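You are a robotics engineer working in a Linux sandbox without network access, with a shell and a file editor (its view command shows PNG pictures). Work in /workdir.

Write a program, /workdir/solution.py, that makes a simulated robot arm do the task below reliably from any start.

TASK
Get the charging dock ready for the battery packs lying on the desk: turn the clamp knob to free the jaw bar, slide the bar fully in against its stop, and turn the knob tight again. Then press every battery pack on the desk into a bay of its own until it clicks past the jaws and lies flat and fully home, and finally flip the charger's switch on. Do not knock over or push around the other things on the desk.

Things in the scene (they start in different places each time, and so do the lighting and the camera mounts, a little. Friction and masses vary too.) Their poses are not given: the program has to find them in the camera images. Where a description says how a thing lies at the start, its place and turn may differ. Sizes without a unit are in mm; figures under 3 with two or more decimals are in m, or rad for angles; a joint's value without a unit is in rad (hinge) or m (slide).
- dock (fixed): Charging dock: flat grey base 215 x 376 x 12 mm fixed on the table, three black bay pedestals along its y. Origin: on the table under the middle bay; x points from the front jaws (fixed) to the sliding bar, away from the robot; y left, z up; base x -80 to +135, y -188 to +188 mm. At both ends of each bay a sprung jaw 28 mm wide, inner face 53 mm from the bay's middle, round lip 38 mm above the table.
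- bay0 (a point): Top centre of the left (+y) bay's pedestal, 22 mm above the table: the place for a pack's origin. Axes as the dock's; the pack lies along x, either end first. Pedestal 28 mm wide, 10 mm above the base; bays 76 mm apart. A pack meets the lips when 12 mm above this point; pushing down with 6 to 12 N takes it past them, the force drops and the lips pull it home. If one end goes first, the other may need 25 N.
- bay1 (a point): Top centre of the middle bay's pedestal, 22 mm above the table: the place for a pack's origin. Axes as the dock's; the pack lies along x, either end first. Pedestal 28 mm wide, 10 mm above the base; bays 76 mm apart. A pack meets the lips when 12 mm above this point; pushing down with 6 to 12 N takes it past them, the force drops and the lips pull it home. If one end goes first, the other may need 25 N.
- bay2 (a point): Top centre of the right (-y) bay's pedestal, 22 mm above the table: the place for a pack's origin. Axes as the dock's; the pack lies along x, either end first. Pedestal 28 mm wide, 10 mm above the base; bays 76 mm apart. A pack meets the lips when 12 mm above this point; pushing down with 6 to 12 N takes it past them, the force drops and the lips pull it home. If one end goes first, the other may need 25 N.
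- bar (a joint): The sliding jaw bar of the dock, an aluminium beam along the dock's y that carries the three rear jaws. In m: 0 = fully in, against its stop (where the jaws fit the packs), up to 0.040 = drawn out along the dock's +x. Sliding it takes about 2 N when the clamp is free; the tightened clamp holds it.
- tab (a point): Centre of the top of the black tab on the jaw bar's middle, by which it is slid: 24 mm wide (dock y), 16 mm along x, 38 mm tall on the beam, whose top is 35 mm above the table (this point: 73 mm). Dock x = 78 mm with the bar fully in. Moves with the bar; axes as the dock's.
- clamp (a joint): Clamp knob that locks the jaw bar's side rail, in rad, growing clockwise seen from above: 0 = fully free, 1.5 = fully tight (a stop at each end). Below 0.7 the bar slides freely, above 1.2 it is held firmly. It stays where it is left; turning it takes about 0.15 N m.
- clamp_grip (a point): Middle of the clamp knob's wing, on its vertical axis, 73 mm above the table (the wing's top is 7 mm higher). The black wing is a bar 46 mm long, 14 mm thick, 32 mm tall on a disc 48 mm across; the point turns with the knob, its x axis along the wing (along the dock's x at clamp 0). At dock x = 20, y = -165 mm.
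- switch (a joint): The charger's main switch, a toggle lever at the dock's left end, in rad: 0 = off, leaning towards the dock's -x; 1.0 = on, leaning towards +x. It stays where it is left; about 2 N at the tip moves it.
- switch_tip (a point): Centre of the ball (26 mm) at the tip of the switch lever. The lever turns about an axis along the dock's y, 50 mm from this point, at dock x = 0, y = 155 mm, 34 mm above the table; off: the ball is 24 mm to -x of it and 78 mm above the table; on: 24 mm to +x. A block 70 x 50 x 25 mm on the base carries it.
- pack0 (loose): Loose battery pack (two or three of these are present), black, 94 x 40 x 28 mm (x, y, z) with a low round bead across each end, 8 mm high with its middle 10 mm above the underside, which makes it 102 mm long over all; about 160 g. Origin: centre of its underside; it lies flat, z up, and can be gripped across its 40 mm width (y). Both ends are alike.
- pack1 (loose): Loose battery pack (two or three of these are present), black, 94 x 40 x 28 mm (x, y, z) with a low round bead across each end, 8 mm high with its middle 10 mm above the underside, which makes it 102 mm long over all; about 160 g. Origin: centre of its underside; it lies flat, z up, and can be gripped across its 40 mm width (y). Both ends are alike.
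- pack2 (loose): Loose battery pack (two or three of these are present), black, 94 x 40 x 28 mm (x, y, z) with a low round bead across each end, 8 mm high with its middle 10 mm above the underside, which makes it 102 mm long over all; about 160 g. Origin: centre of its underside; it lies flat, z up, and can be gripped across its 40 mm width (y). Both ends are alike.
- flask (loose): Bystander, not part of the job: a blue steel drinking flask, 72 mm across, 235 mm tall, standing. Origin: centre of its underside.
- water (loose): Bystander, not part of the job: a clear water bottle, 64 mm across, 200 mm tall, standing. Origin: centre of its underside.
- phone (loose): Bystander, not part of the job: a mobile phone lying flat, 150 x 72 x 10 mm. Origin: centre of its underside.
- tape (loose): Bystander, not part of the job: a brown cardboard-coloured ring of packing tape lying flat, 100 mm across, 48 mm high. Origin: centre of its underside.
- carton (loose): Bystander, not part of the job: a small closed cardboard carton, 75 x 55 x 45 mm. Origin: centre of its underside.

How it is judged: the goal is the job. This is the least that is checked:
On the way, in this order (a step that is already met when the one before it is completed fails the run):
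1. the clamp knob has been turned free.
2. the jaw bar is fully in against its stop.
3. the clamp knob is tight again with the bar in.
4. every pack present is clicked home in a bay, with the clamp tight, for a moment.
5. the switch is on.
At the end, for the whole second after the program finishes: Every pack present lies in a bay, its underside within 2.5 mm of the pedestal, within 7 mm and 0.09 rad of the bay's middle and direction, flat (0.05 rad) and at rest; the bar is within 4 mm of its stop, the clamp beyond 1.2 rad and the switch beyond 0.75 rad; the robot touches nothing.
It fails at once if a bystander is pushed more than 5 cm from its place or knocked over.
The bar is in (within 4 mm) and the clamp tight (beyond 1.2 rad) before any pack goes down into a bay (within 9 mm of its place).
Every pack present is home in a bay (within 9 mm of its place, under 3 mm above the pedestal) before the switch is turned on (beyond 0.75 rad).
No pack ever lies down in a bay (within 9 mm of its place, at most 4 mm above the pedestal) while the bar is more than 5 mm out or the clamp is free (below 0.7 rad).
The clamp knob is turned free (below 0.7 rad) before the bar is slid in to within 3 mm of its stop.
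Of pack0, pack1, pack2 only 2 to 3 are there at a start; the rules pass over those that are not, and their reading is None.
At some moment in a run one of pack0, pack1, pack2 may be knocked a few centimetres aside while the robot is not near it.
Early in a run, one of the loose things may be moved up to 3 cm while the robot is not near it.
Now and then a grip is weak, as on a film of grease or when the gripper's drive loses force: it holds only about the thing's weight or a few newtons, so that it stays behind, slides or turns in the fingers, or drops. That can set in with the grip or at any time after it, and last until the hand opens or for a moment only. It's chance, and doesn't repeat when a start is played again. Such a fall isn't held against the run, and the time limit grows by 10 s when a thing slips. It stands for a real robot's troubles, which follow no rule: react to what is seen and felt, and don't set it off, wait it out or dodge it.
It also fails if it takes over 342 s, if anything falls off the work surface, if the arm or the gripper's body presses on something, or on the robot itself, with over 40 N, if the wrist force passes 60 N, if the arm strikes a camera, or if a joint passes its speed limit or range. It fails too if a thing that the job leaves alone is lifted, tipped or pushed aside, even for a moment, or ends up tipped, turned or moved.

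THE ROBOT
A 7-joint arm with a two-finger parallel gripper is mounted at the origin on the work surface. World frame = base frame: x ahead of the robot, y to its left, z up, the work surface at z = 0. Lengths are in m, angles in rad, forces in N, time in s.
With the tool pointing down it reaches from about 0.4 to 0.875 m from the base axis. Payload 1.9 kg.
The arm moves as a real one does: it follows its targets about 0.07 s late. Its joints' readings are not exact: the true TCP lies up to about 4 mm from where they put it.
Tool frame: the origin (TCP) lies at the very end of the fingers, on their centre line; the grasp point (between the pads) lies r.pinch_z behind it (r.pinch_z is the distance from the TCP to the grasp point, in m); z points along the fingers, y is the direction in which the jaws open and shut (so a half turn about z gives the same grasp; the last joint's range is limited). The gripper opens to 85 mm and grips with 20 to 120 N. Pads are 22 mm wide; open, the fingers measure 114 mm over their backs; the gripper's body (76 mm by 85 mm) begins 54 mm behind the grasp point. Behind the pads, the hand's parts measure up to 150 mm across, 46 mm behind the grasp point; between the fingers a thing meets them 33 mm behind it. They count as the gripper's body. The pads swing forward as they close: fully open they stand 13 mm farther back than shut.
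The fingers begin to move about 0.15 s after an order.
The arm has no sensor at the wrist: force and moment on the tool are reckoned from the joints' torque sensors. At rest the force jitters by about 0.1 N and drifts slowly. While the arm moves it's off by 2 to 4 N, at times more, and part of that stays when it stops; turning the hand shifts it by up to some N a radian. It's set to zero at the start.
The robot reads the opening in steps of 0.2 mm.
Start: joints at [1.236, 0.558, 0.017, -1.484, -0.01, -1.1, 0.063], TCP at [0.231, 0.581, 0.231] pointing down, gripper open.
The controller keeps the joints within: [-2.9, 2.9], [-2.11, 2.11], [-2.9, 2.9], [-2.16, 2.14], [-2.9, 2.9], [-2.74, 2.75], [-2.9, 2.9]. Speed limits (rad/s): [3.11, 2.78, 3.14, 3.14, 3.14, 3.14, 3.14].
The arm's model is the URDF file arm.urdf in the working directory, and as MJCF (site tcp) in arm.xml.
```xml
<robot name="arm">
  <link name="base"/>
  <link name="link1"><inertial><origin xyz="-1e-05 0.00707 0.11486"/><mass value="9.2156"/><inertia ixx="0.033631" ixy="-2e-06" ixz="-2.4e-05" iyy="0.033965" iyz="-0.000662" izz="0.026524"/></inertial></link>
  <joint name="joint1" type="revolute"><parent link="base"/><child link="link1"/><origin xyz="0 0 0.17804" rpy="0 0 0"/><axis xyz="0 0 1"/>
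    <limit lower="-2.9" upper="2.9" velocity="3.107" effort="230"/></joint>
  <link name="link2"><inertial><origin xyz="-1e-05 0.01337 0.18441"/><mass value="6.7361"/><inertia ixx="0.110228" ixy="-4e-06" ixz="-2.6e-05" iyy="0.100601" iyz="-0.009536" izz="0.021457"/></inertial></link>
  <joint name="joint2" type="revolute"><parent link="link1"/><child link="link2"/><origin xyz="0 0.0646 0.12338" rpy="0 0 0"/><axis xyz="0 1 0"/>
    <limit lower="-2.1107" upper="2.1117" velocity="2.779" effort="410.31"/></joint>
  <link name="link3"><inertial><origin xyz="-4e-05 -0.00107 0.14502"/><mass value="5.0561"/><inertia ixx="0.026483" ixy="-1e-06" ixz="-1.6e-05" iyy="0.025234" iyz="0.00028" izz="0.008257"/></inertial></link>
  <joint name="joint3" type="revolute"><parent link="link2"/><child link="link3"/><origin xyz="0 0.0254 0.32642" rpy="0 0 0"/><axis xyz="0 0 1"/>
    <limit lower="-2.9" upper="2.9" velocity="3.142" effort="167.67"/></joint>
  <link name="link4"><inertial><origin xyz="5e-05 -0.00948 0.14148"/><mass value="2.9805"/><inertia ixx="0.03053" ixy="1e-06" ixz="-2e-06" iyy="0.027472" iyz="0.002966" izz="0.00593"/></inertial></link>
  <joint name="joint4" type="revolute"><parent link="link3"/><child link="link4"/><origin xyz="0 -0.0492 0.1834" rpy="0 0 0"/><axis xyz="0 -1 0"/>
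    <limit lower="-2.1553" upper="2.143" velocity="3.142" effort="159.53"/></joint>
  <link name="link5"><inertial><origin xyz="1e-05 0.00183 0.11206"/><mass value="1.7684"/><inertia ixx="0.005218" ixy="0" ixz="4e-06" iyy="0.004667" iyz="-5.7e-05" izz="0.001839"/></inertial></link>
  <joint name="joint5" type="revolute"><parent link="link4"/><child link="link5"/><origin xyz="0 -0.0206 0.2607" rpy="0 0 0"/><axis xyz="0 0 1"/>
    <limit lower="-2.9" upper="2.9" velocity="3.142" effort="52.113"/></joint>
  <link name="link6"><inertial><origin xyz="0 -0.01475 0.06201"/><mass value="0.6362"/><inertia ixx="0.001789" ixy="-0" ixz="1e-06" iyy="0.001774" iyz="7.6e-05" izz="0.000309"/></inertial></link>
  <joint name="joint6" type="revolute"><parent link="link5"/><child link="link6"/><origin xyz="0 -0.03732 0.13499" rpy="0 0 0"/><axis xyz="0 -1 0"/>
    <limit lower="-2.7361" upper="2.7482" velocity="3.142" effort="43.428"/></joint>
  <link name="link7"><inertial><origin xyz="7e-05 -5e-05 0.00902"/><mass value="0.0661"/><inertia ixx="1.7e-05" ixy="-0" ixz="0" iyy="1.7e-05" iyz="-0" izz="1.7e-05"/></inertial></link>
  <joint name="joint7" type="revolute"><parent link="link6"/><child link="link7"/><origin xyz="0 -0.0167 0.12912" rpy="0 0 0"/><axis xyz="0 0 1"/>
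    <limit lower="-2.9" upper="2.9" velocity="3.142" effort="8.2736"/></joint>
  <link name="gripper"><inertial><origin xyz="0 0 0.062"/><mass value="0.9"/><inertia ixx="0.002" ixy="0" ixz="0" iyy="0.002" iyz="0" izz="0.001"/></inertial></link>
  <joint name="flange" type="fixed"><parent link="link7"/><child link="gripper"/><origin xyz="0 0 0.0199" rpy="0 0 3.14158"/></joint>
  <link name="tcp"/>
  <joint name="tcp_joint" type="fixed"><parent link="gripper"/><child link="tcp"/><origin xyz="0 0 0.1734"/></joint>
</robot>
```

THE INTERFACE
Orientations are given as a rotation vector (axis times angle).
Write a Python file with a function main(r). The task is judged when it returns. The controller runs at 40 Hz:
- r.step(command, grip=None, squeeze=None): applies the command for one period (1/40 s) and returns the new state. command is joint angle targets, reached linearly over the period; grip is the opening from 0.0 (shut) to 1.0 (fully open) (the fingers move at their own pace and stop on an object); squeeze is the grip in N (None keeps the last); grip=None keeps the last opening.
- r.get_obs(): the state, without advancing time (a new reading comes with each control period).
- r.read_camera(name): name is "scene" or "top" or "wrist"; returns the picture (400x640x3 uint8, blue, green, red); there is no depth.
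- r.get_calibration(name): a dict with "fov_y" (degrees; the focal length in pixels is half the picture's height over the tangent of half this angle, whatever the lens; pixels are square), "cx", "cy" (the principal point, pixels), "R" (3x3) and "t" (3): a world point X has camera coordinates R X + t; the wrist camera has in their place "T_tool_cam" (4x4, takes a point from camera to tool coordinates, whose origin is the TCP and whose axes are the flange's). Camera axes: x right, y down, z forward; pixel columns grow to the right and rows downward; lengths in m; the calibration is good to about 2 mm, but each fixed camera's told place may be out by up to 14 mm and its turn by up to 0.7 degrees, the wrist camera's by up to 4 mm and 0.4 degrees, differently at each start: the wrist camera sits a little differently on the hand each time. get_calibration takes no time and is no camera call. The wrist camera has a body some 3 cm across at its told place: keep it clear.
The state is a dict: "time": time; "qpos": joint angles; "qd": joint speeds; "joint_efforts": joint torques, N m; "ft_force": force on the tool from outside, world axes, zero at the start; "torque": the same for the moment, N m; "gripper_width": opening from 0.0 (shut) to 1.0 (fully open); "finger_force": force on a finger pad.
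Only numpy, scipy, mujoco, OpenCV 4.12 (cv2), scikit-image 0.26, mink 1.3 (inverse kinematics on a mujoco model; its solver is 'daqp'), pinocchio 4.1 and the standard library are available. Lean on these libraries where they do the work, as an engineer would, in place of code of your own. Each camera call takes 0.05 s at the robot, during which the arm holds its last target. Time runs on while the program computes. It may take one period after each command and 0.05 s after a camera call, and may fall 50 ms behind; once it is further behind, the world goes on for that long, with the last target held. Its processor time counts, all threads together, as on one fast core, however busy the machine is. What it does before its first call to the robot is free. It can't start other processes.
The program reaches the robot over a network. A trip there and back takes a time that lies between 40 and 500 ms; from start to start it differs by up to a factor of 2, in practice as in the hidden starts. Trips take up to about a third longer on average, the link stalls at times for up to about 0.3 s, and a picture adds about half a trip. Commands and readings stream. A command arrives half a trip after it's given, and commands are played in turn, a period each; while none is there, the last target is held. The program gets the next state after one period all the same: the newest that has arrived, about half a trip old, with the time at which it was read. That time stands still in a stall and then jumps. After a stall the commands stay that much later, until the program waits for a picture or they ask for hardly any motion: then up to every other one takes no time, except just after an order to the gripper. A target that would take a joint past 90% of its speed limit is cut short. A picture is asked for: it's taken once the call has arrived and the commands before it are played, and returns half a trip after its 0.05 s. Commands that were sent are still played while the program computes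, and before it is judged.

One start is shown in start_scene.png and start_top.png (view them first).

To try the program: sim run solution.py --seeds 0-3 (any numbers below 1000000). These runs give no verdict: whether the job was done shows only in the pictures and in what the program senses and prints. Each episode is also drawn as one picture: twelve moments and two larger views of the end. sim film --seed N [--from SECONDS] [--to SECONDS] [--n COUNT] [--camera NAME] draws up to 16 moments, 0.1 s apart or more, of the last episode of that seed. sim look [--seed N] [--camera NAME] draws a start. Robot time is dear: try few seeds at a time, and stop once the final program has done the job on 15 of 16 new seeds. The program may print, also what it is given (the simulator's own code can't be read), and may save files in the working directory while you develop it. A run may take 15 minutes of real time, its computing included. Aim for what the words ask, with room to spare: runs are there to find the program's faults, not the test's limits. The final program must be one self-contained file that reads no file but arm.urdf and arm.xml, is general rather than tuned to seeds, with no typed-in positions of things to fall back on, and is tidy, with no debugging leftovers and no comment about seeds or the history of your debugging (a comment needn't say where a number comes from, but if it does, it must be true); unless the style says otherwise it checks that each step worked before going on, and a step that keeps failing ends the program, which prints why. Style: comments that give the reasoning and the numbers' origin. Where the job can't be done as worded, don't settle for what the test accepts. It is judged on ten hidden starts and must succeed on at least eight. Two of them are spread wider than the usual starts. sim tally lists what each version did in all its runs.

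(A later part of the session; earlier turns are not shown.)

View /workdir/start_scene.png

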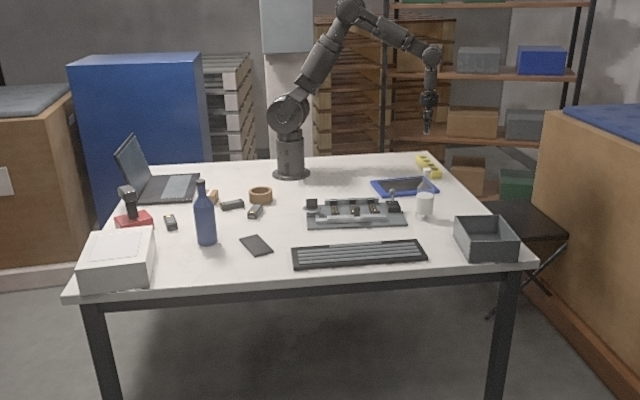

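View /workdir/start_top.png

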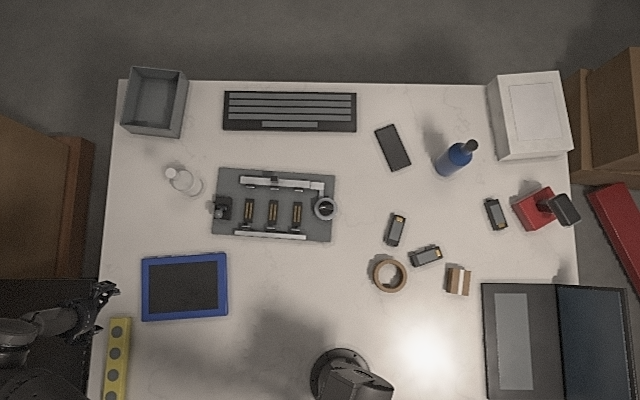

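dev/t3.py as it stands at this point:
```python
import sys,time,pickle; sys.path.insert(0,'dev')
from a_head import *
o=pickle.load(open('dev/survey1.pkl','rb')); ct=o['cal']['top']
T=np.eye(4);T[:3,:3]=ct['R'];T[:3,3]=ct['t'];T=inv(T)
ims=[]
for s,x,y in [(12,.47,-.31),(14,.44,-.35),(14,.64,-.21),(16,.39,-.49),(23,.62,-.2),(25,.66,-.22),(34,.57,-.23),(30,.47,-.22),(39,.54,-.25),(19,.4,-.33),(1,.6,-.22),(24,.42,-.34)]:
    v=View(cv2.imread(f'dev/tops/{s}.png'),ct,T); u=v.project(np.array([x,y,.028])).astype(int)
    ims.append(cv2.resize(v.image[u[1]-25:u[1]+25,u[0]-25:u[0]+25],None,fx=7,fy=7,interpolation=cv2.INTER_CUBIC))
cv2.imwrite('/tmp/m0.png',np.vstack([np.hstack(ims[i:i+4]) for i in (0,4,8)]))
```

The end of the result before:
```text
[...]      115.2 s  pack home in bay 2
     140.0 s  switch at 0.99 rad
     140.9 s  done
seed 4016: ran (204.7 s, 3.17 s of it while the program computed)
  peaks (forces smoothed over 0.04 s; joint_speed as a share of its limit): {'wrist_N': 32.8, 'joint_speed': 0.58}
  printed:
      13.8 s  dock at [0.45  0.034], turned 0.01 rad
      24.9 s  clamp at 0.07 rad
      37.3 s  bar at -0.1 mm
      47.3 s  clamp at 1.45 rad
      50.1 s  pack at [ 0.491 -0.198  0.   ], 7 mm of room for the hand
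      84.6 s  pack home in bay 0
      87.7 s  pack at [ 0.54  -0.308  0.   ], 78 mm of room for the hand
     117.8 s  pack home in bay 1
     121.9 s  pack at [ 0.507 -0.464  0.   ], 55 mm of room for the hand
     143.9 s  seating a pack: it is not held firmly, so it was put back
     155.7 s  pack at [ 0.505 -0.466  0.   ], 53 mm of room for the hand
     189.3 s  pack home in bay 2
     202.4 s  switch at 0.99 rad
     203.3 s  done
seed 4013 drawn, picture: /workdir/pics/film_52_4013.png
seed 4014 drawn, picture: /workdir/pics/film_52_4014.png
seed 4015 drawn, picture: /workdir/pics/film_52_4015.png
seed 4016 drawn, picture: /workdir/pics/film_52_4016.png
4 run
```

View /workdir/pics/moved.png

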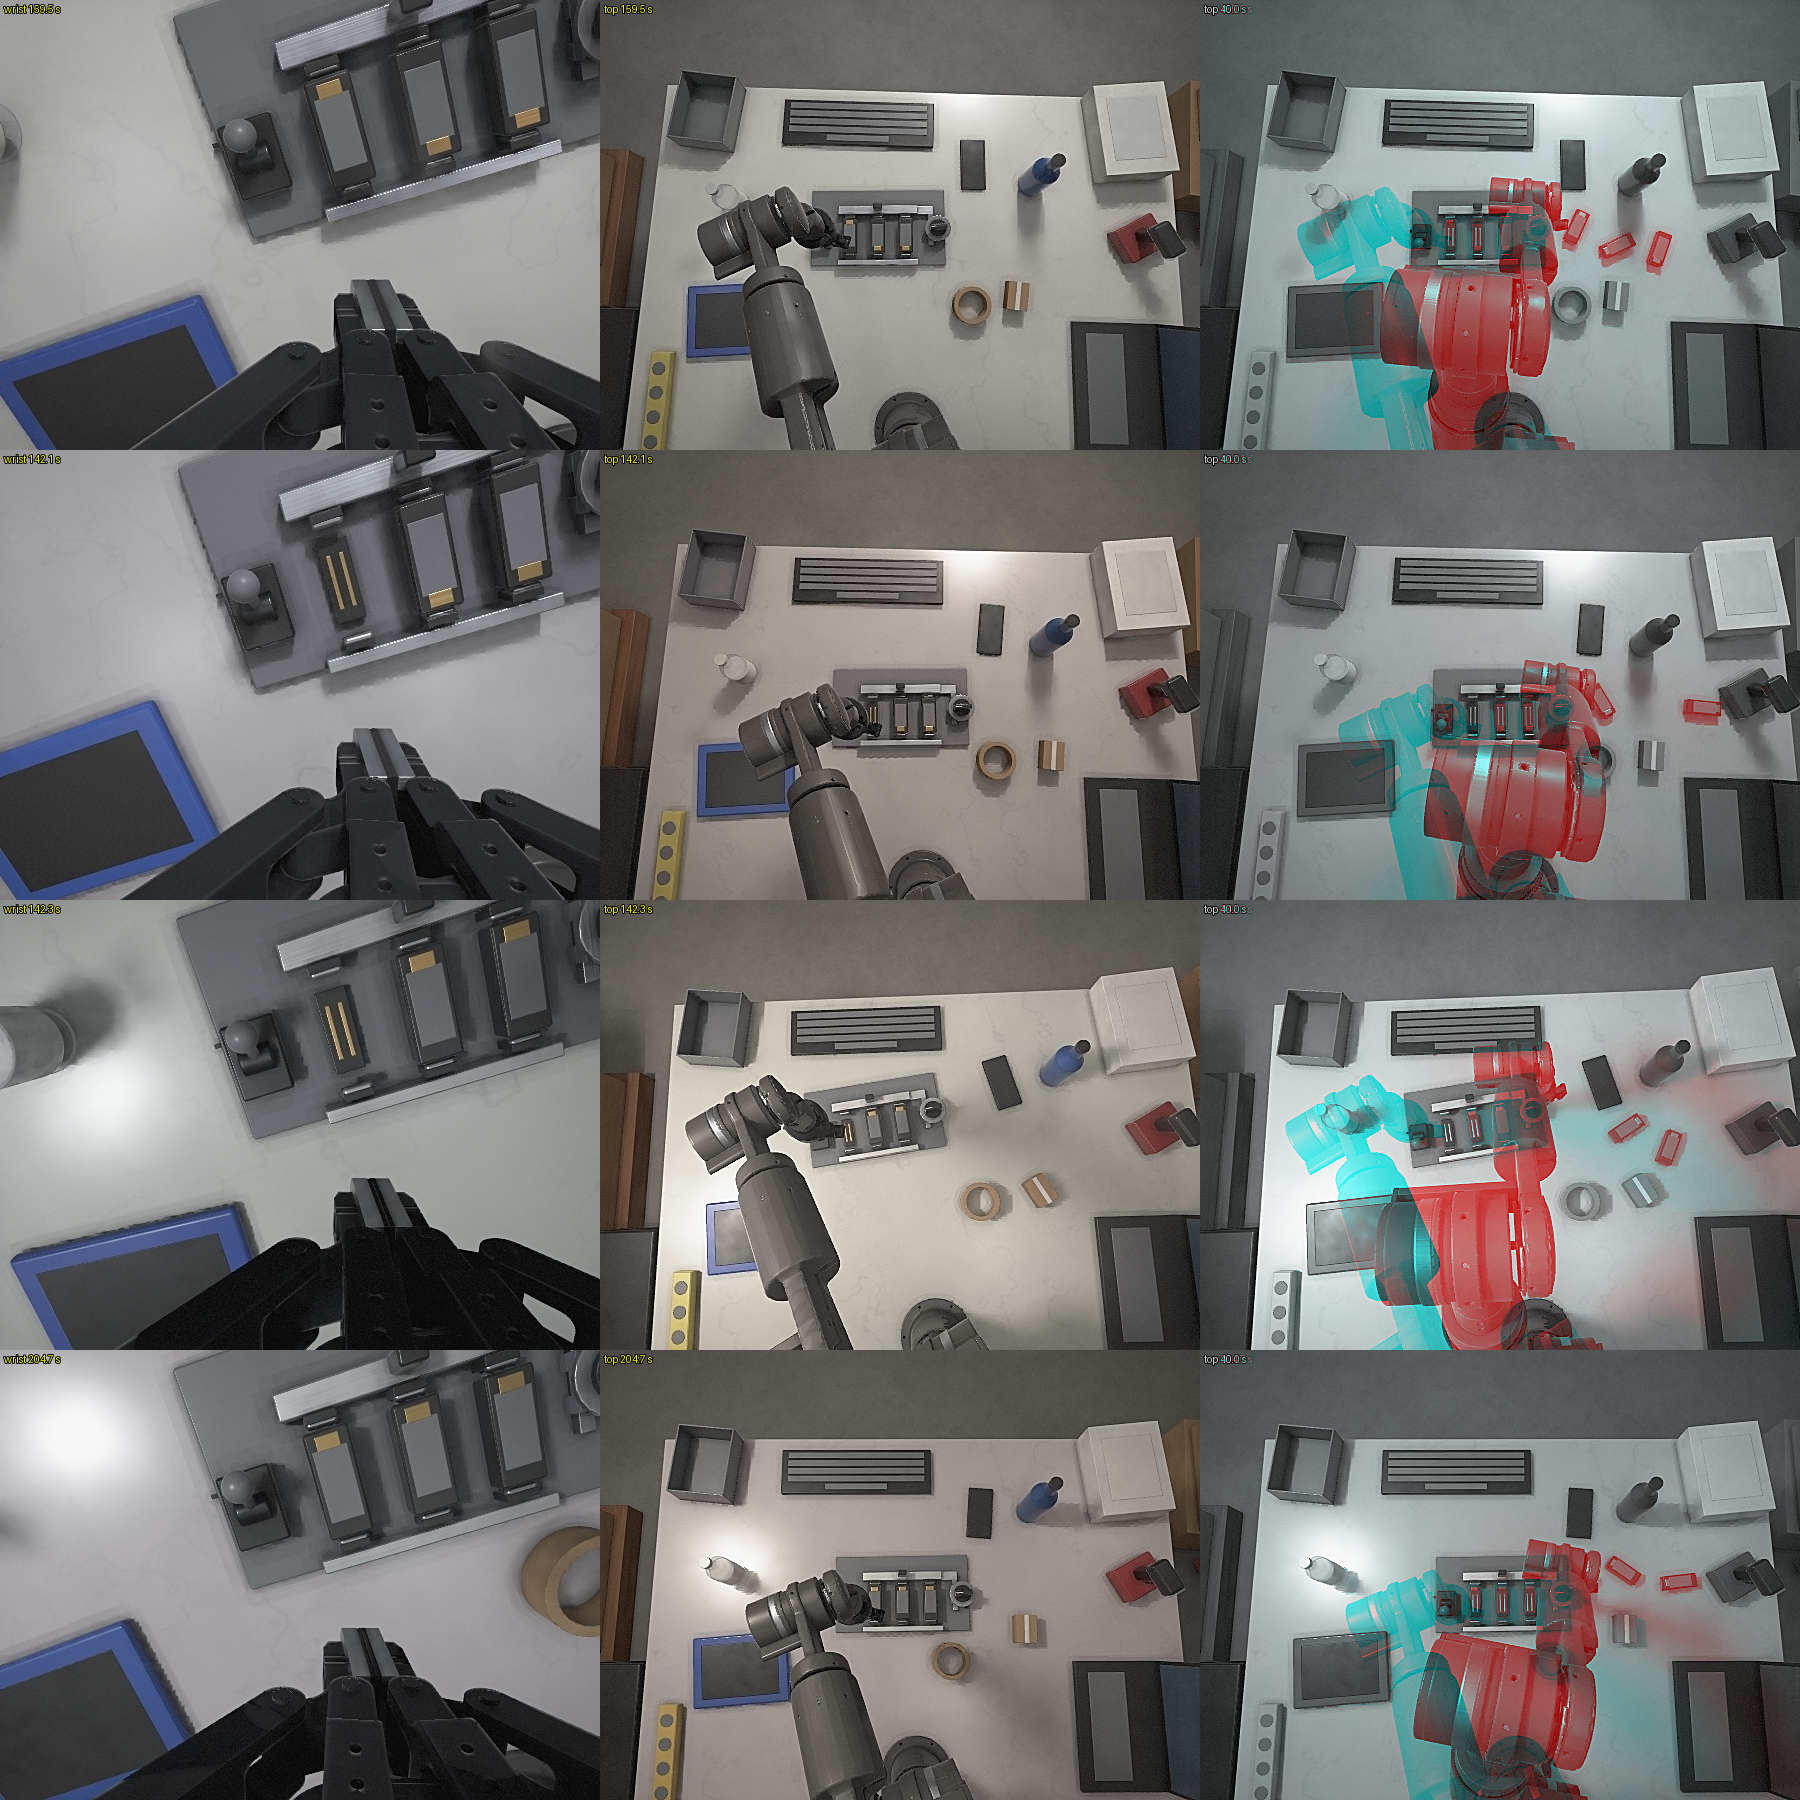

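```bash
cd /workdir && python - <<'E'
import subprocess,cv2,numpy as np
out=[]
for s in range(4001,4017):
    p=subprocess.run(f'sim film --seed {s} --camera top --from 0 --n 2',shell=True,capture_output=True,text=True).stdout.split()[-1]
    im=cv2.imread(p); w=im.shape[1]//2
    a,b=[cv2.cvtColor(x,cv2.COLOR_BGR2GRAY) for x in (im[:,:w],im[:,w:2*w])]
    out.append(cv2.putText(np.dstack([a,a,b])[90:360,80:580].copy(),str(s),(5,20),0,.7,(0,255,255),2))
cv2.imwrite('/tmp/m0.png',np.vstack([np.hstack(out[i:i+4]) for i in range(0,16,4)]))
E
cmp solution.py dev/v4.py && echo unchanged; awk 'length>100' solution.py; grep -niE 'debug|seed|imwrite|pickle|[^.f ]open\(' solution.py; sim tally | tail -30
```

View /tmp/m0.png

```text
unchanged
version 1, dev/p0.py: 1 runs, on seeds 1; peak wrist force 0 N, highest fall 0 mm, largest shift of a thing to be left alone 0 mm
version 2, dev/survey.py: 1 runs, on seeds 1; peak wrist force 3 N, highest fall 0 mm, largest shift of a thing to be left alone 0 mm
version 3, dev/rec.py: 4 runs, on seeds 1,14,18,40; peak wrist force 55 N, highest fall 1 mm, largest shift of a thing to be left alone 4 mm
version 4, dev/drop.py: 4 runs, on seeds 0,5,19,25; peak wrist force 62 N, highest fall 44 mm, largest shift of a thing to be left alone 0 mm
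version 5, dev/drop2.py: 4 runs, on seeds 6,28,34,43; peak wrist force 40 N, highest fall 82 mm, largest shift of a thing to be left alone 28 mm
version 6, dev/rec.py: 6 runs, on seeds 0,7-8,18,3005; peak wrist force 26 N, highest fall 0 mm, largest shift of a thing to be left alone 0 mm
version 7, solution.py: 4 runs, on seeds 1001-1004; peak wrist force 38 N, highest fall 1 mm, largest shift of a thing to be left alone 1 mm
version 8, solution.py: 4 runs, on seeds 2001-2004; peak wrist force 29 N, highest fall 0 mm, largest shift of a thing to be left alone 0 mm
version 9, solution.py: 8 runs, on seeds 3001-3008; peak wrist force 34 N, highest fall 25 mm, largest shift of a thing to be left alone 0 mm
version 10, solution.py as it stands: 16 runs, on seeds 4001-4016; peak wrist force 33 N, highest fall 4 mm, largest shift of a thing to be left alone 0 mm
```

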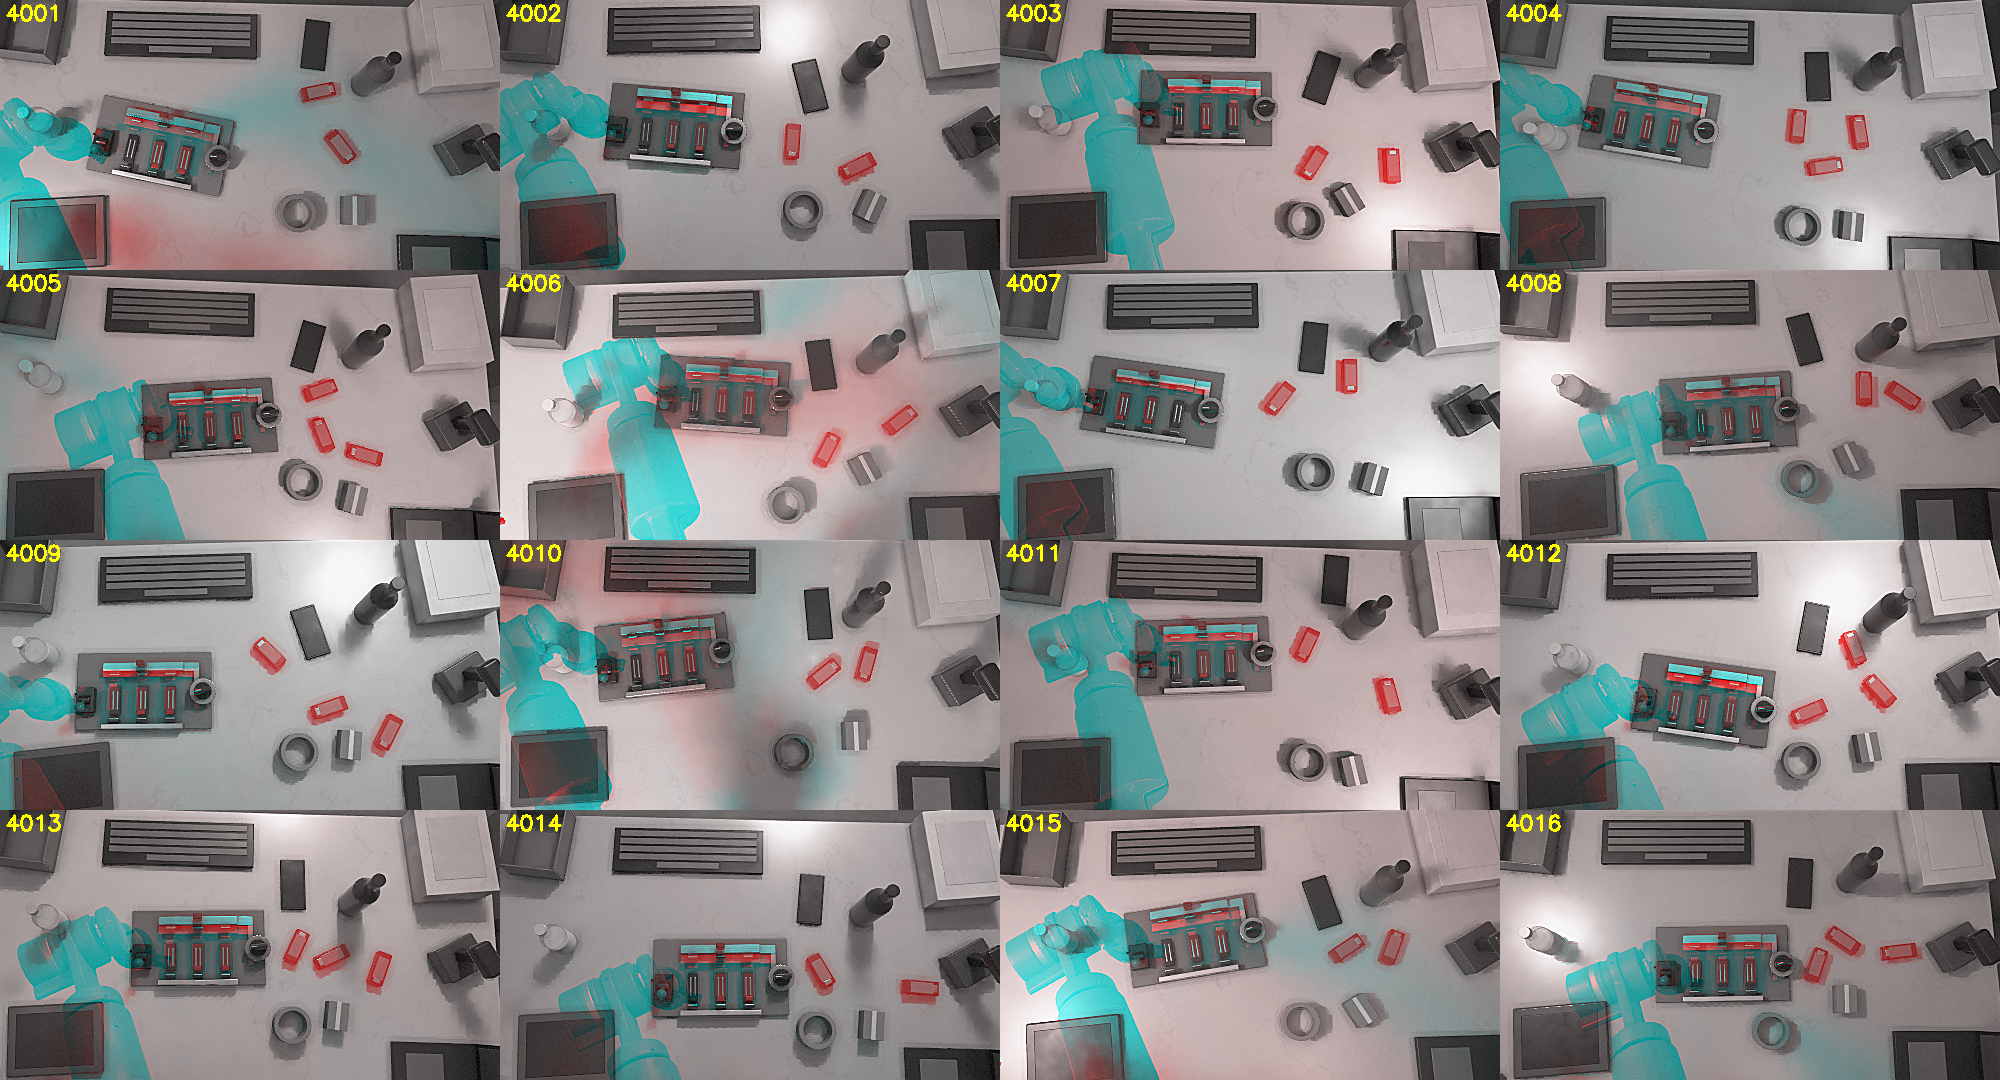

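```bash
cd /workdir && cat dev/drop2.py; python - <<'E'
import subprocess,cv2,numpy as np
out=[]
for s in (6,28,34,43,1,14,40,1001,1002,1003,1004,18):
    p=subprocess.run(f'sim film --seed {s} --camera top --from 0 --n 2',shell=True,capture_output=True,text=True).stdout.split()[-1]
    im=cv2.imread(p); w=im.shape[1]//2
    a,b=[cv2.cvtColor(x,cv2.COLOR_BGR2GRAY) for x in (im[:,:w],im[:,w:2*w])]
    out.append(cv2.putText(np.dstack([a,a,b])[90:360,80:580].copy(),str(s),(5,20),0,.7,(0,255,255),2))
cv2.imwrite('/tmp/m0.png',np.vstack([np.hstack(out[i:i+4]) for i in range(0,12,4)]))
E
```

View /tmp/m0.png

```text
# development wrapper: forces a shove on the first pack, a release on the lips, and a drop on the way
exec(open('dev/rec.py').read())
J=ns['Job']; st={'shove':0,'lips':0,'drop':0}
g0=ns['grasps']; cg=J.choose_grasp
def choose(job,pack,bay):
    if st['shove']: return cg(job,pack,bay)
    st['shove']=1
    def once(*a):
        ns['grasps']=g0; return [(-0.004,)+o[1:] for o in g0(*a)]
    ns['grasps']=once; return cg(job,pack,bay)
J.choose_grasp=choose
A=ns['Arm']; p0=A.press
def press(arm,T,speed,limit,rest=None):
    if limit==19 and not st['lips']: st['lips']=1; print('RELEASE on lips'); arm.open(0.042)
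    return p0(arm,T,speed,limit,rest)
A.press=press
plain=J.carry
def carry(job,held,bay):
    R=job.arm.r
    if len(job.seated)!=1 or st['drop']: return plain(job,held,bay)
    D=np.linalg.inv(job.dock); y=np.random.default_rng().uniform((D@job.arm.target)[1,3]+.01,-0.19); k0={'k':0}
    def step(q,**k):
        if k0['k']==0 and (D@job.arm.target)[1,3]>y: k0['k']=1; k=dict(grip=0.5); st['drop']=1; print('DROP at',round(y,3))
        elif k0['k']:
            k0['k']+=1
            if k0['k']==10: k=dict(grip=0.0)
        return Rec.step(R,q,**k)
    R.step=step
    try: return plain(job,held,bay)
    finally: del R.step
J.carry=carry
```

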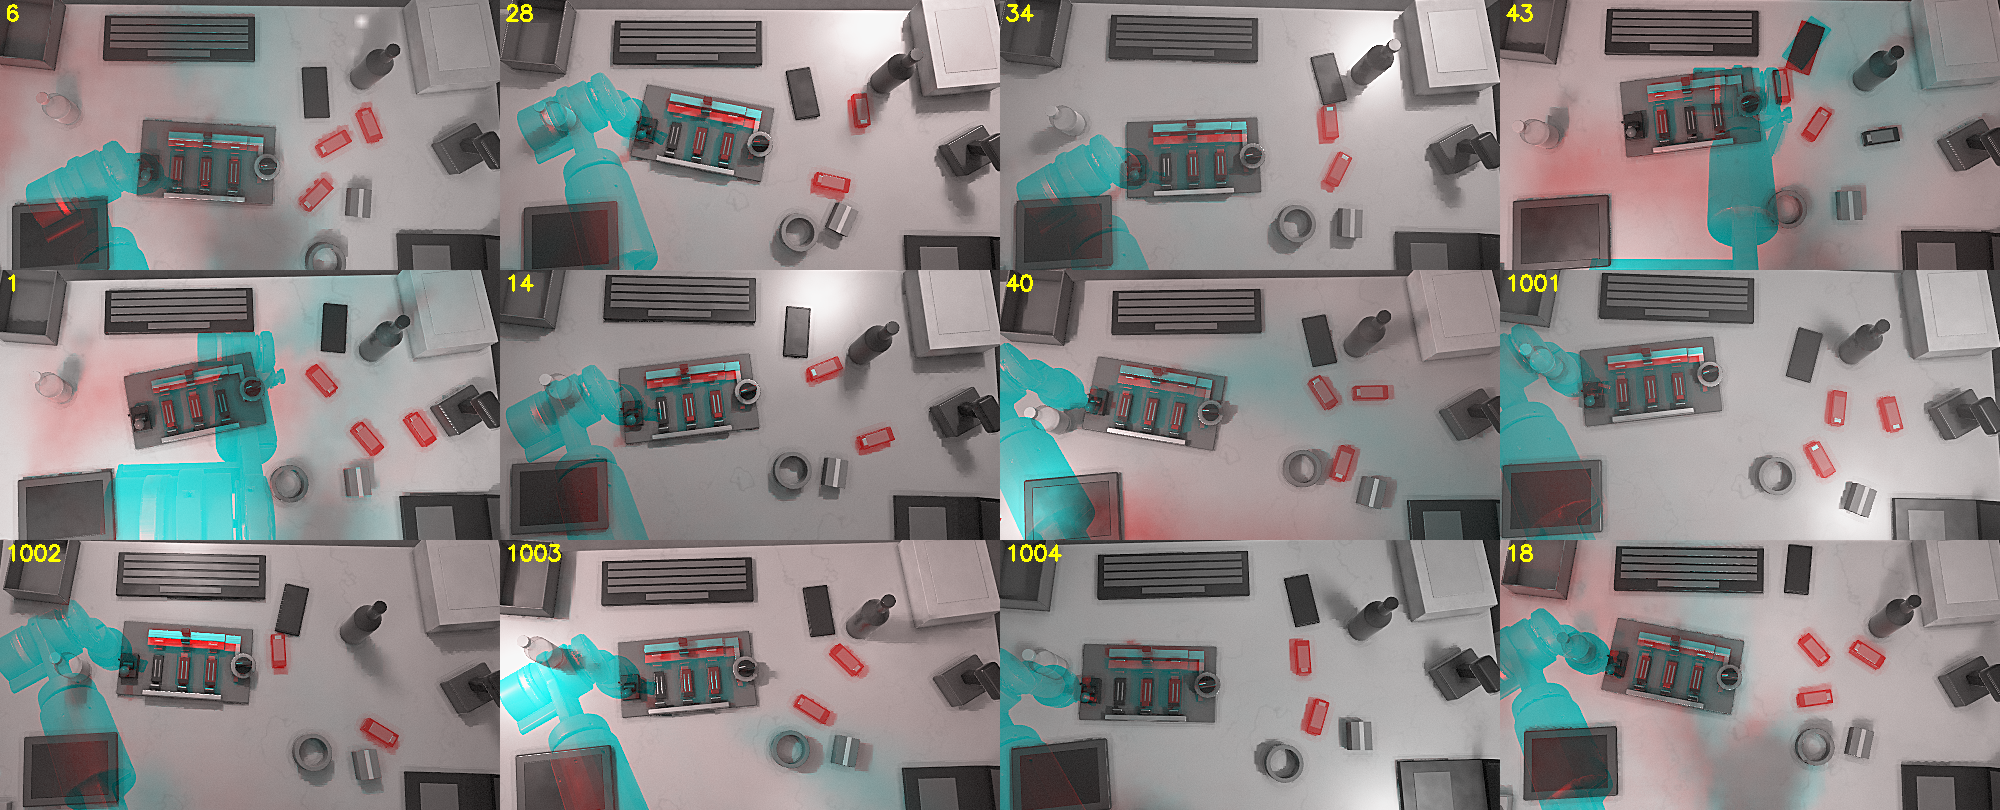

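```bash
cd /workdir && cp $(sim film --seed 43 --from 48 --to 70 --n 12 --camera wrist | awk '{print $2}') /tmp/m1.png; python - <<'E'
exec(open('dev/an.py').read())
np.set_printoptions(precision=3)
c=pickle.load(open('dev/survey1.pkl','rb'))['cal']['top']; T=np.eye(4); T[:3,:3],T[:3,3]=c['R'],c['t']
v=S.View(cv2.imread('dev/tops/43.png'),c,np.linalg.inv(T)); M=load(4765)['mount']
D=S.search(v,S.DOCK_LOOK,S.BAY_Z,(S.REACH,0),.42,np.arange(-1.5,1.51,.06),.005)
d=S.Desk(); d.observe(v); P=S.find_packs(v,.6)
i,j=np.nonzero(np.isclose(d.things,.005)); ph=np.c_[d.XS[i],d.YS[j]]; ph=ph[(abs(ph[:,1]+.2)<.12)&(ph[:,0]>.55)&(ph[:,0]<.9)]
print('phone cells',len(ph),ph.mean(0))
for p in P:
    d.lay_out(D,[q for q in P if q is not p],p); room,a,b=S.shoves(d,p,M)[0]; w=(b-a)[:3,3]
    gap=[np.linalg.norm(S.apply(p,S.PACK_HULL)[:,None,:2]+k*w[:2]-ph,axis=2).min() for k in (0,.5,1)]
    print(p[:2,3],'shove',w[:2],'gap to phone',np.array(gap))
E
```

View /tmp/m1.png

```text
phone cells 1582 [ 0.801 -0.183]
[ 0.679 -0.105] shove [0.035 0.003] gap to phone [0.02  0.016 0.016]
[ 0.527 -0.378] shove [-0.005  0.035] gap to phone [0.236 0.228 0.222]
[ 0.566 -0.199] shove [ 0.028 -0.021] gap to phone [0.115 0.105 0.097]
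```

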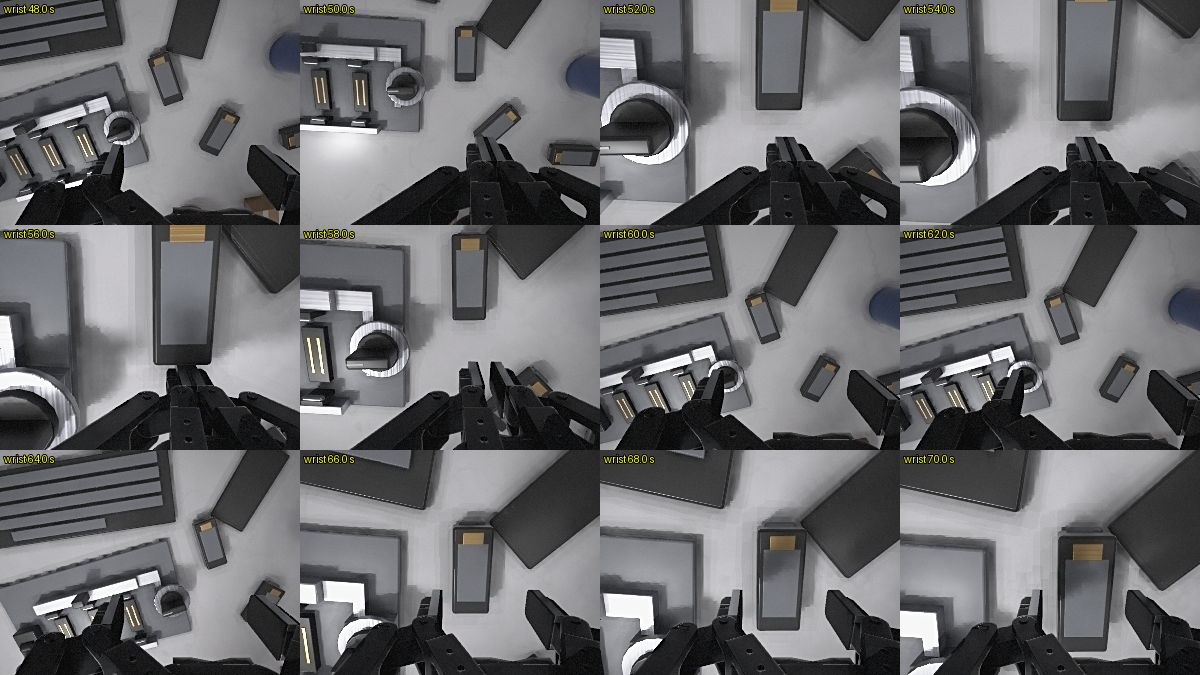

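```bash
cd /workdir && python - <<'E'
import subprocess,cv2,numpy as np
p=subprocess.run('sim film --seed 43 --camera top --from 45 --n 16',shell=True,capture_output=True,text=True).stdout.split()[-1]
im=cv2.imread(p); t=[im[r*225:r*225+130,c*300:c*300+250] for r in range(4) for c in range(4)]
cv2.imwrite('/tmp/m0.png',cv2.resize(np.vstack([np.hstack(t[i:i+4]) for i in range(0,16,4)]),None,fx=2,fy=2,interpolation=cv2.INTER_CUBIC))
E
```

View /tmp/m0.png

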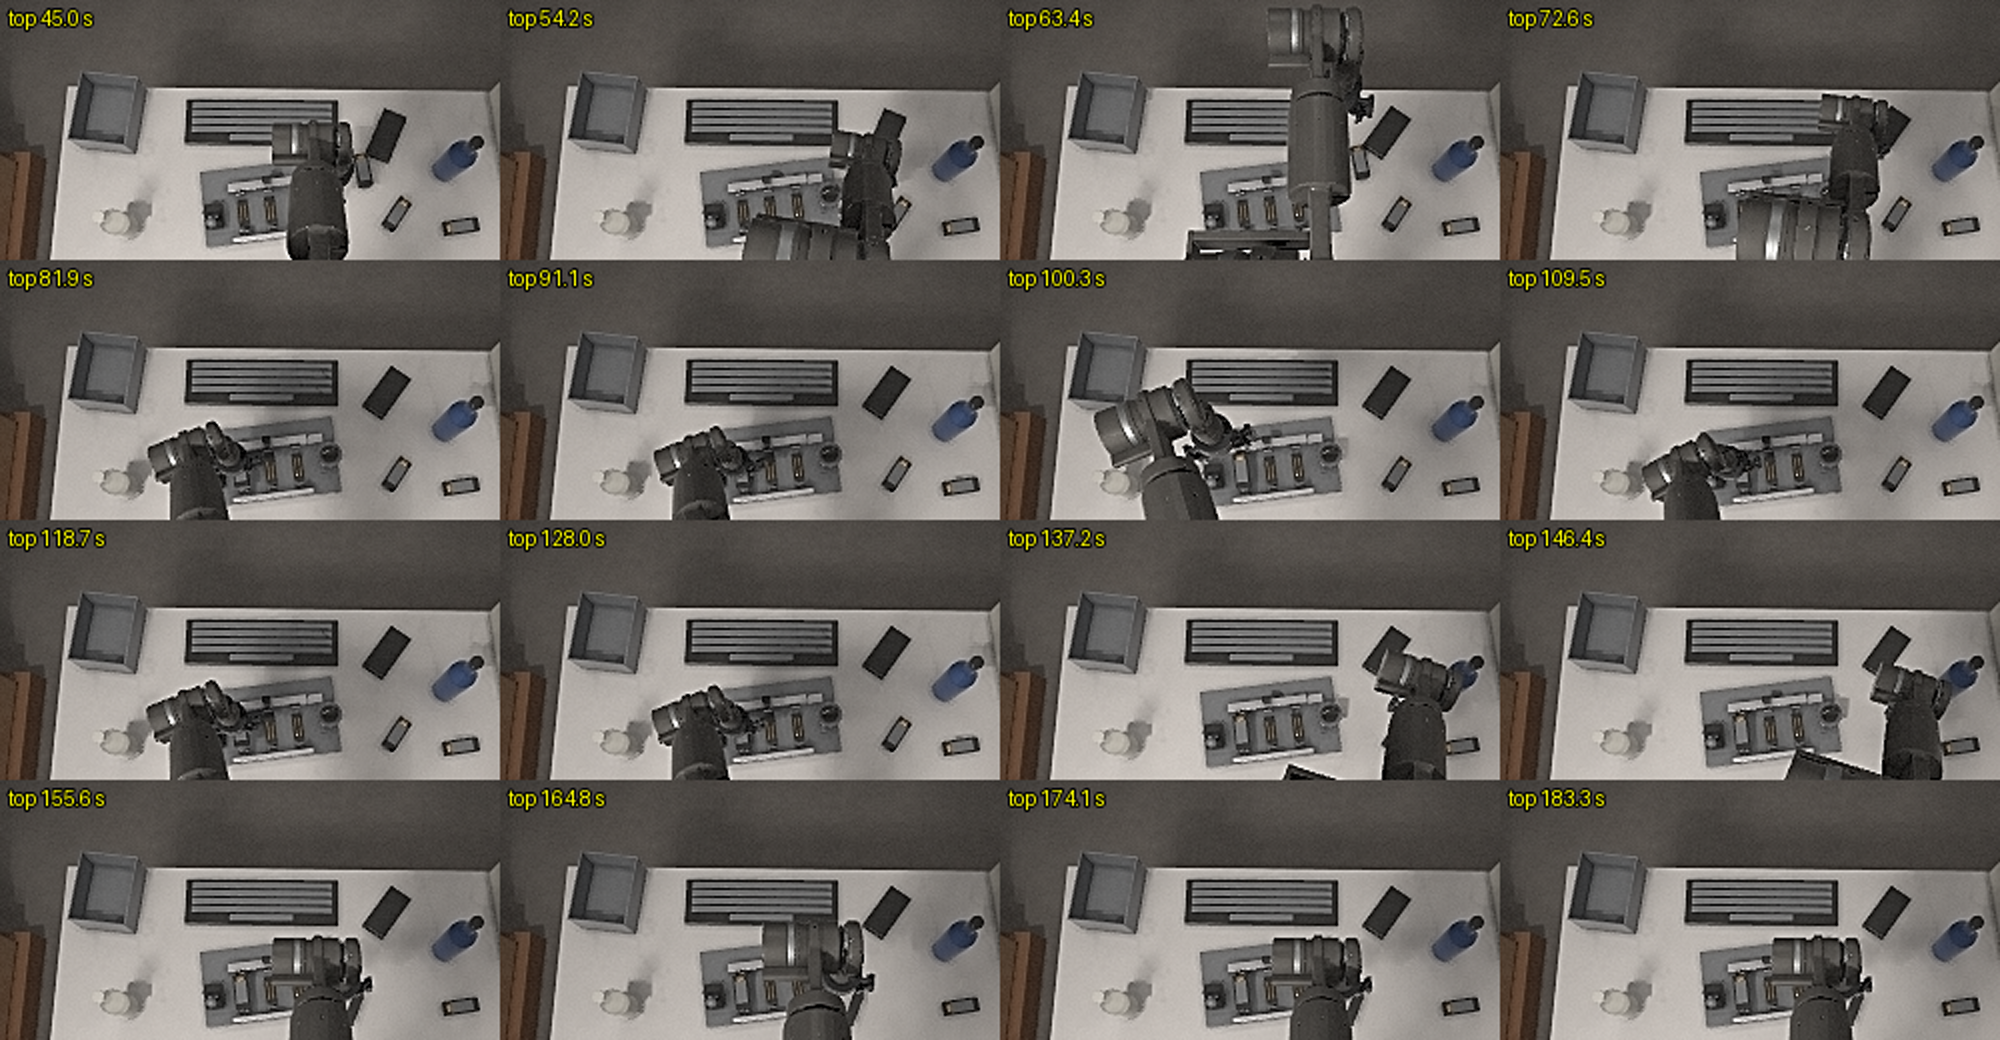

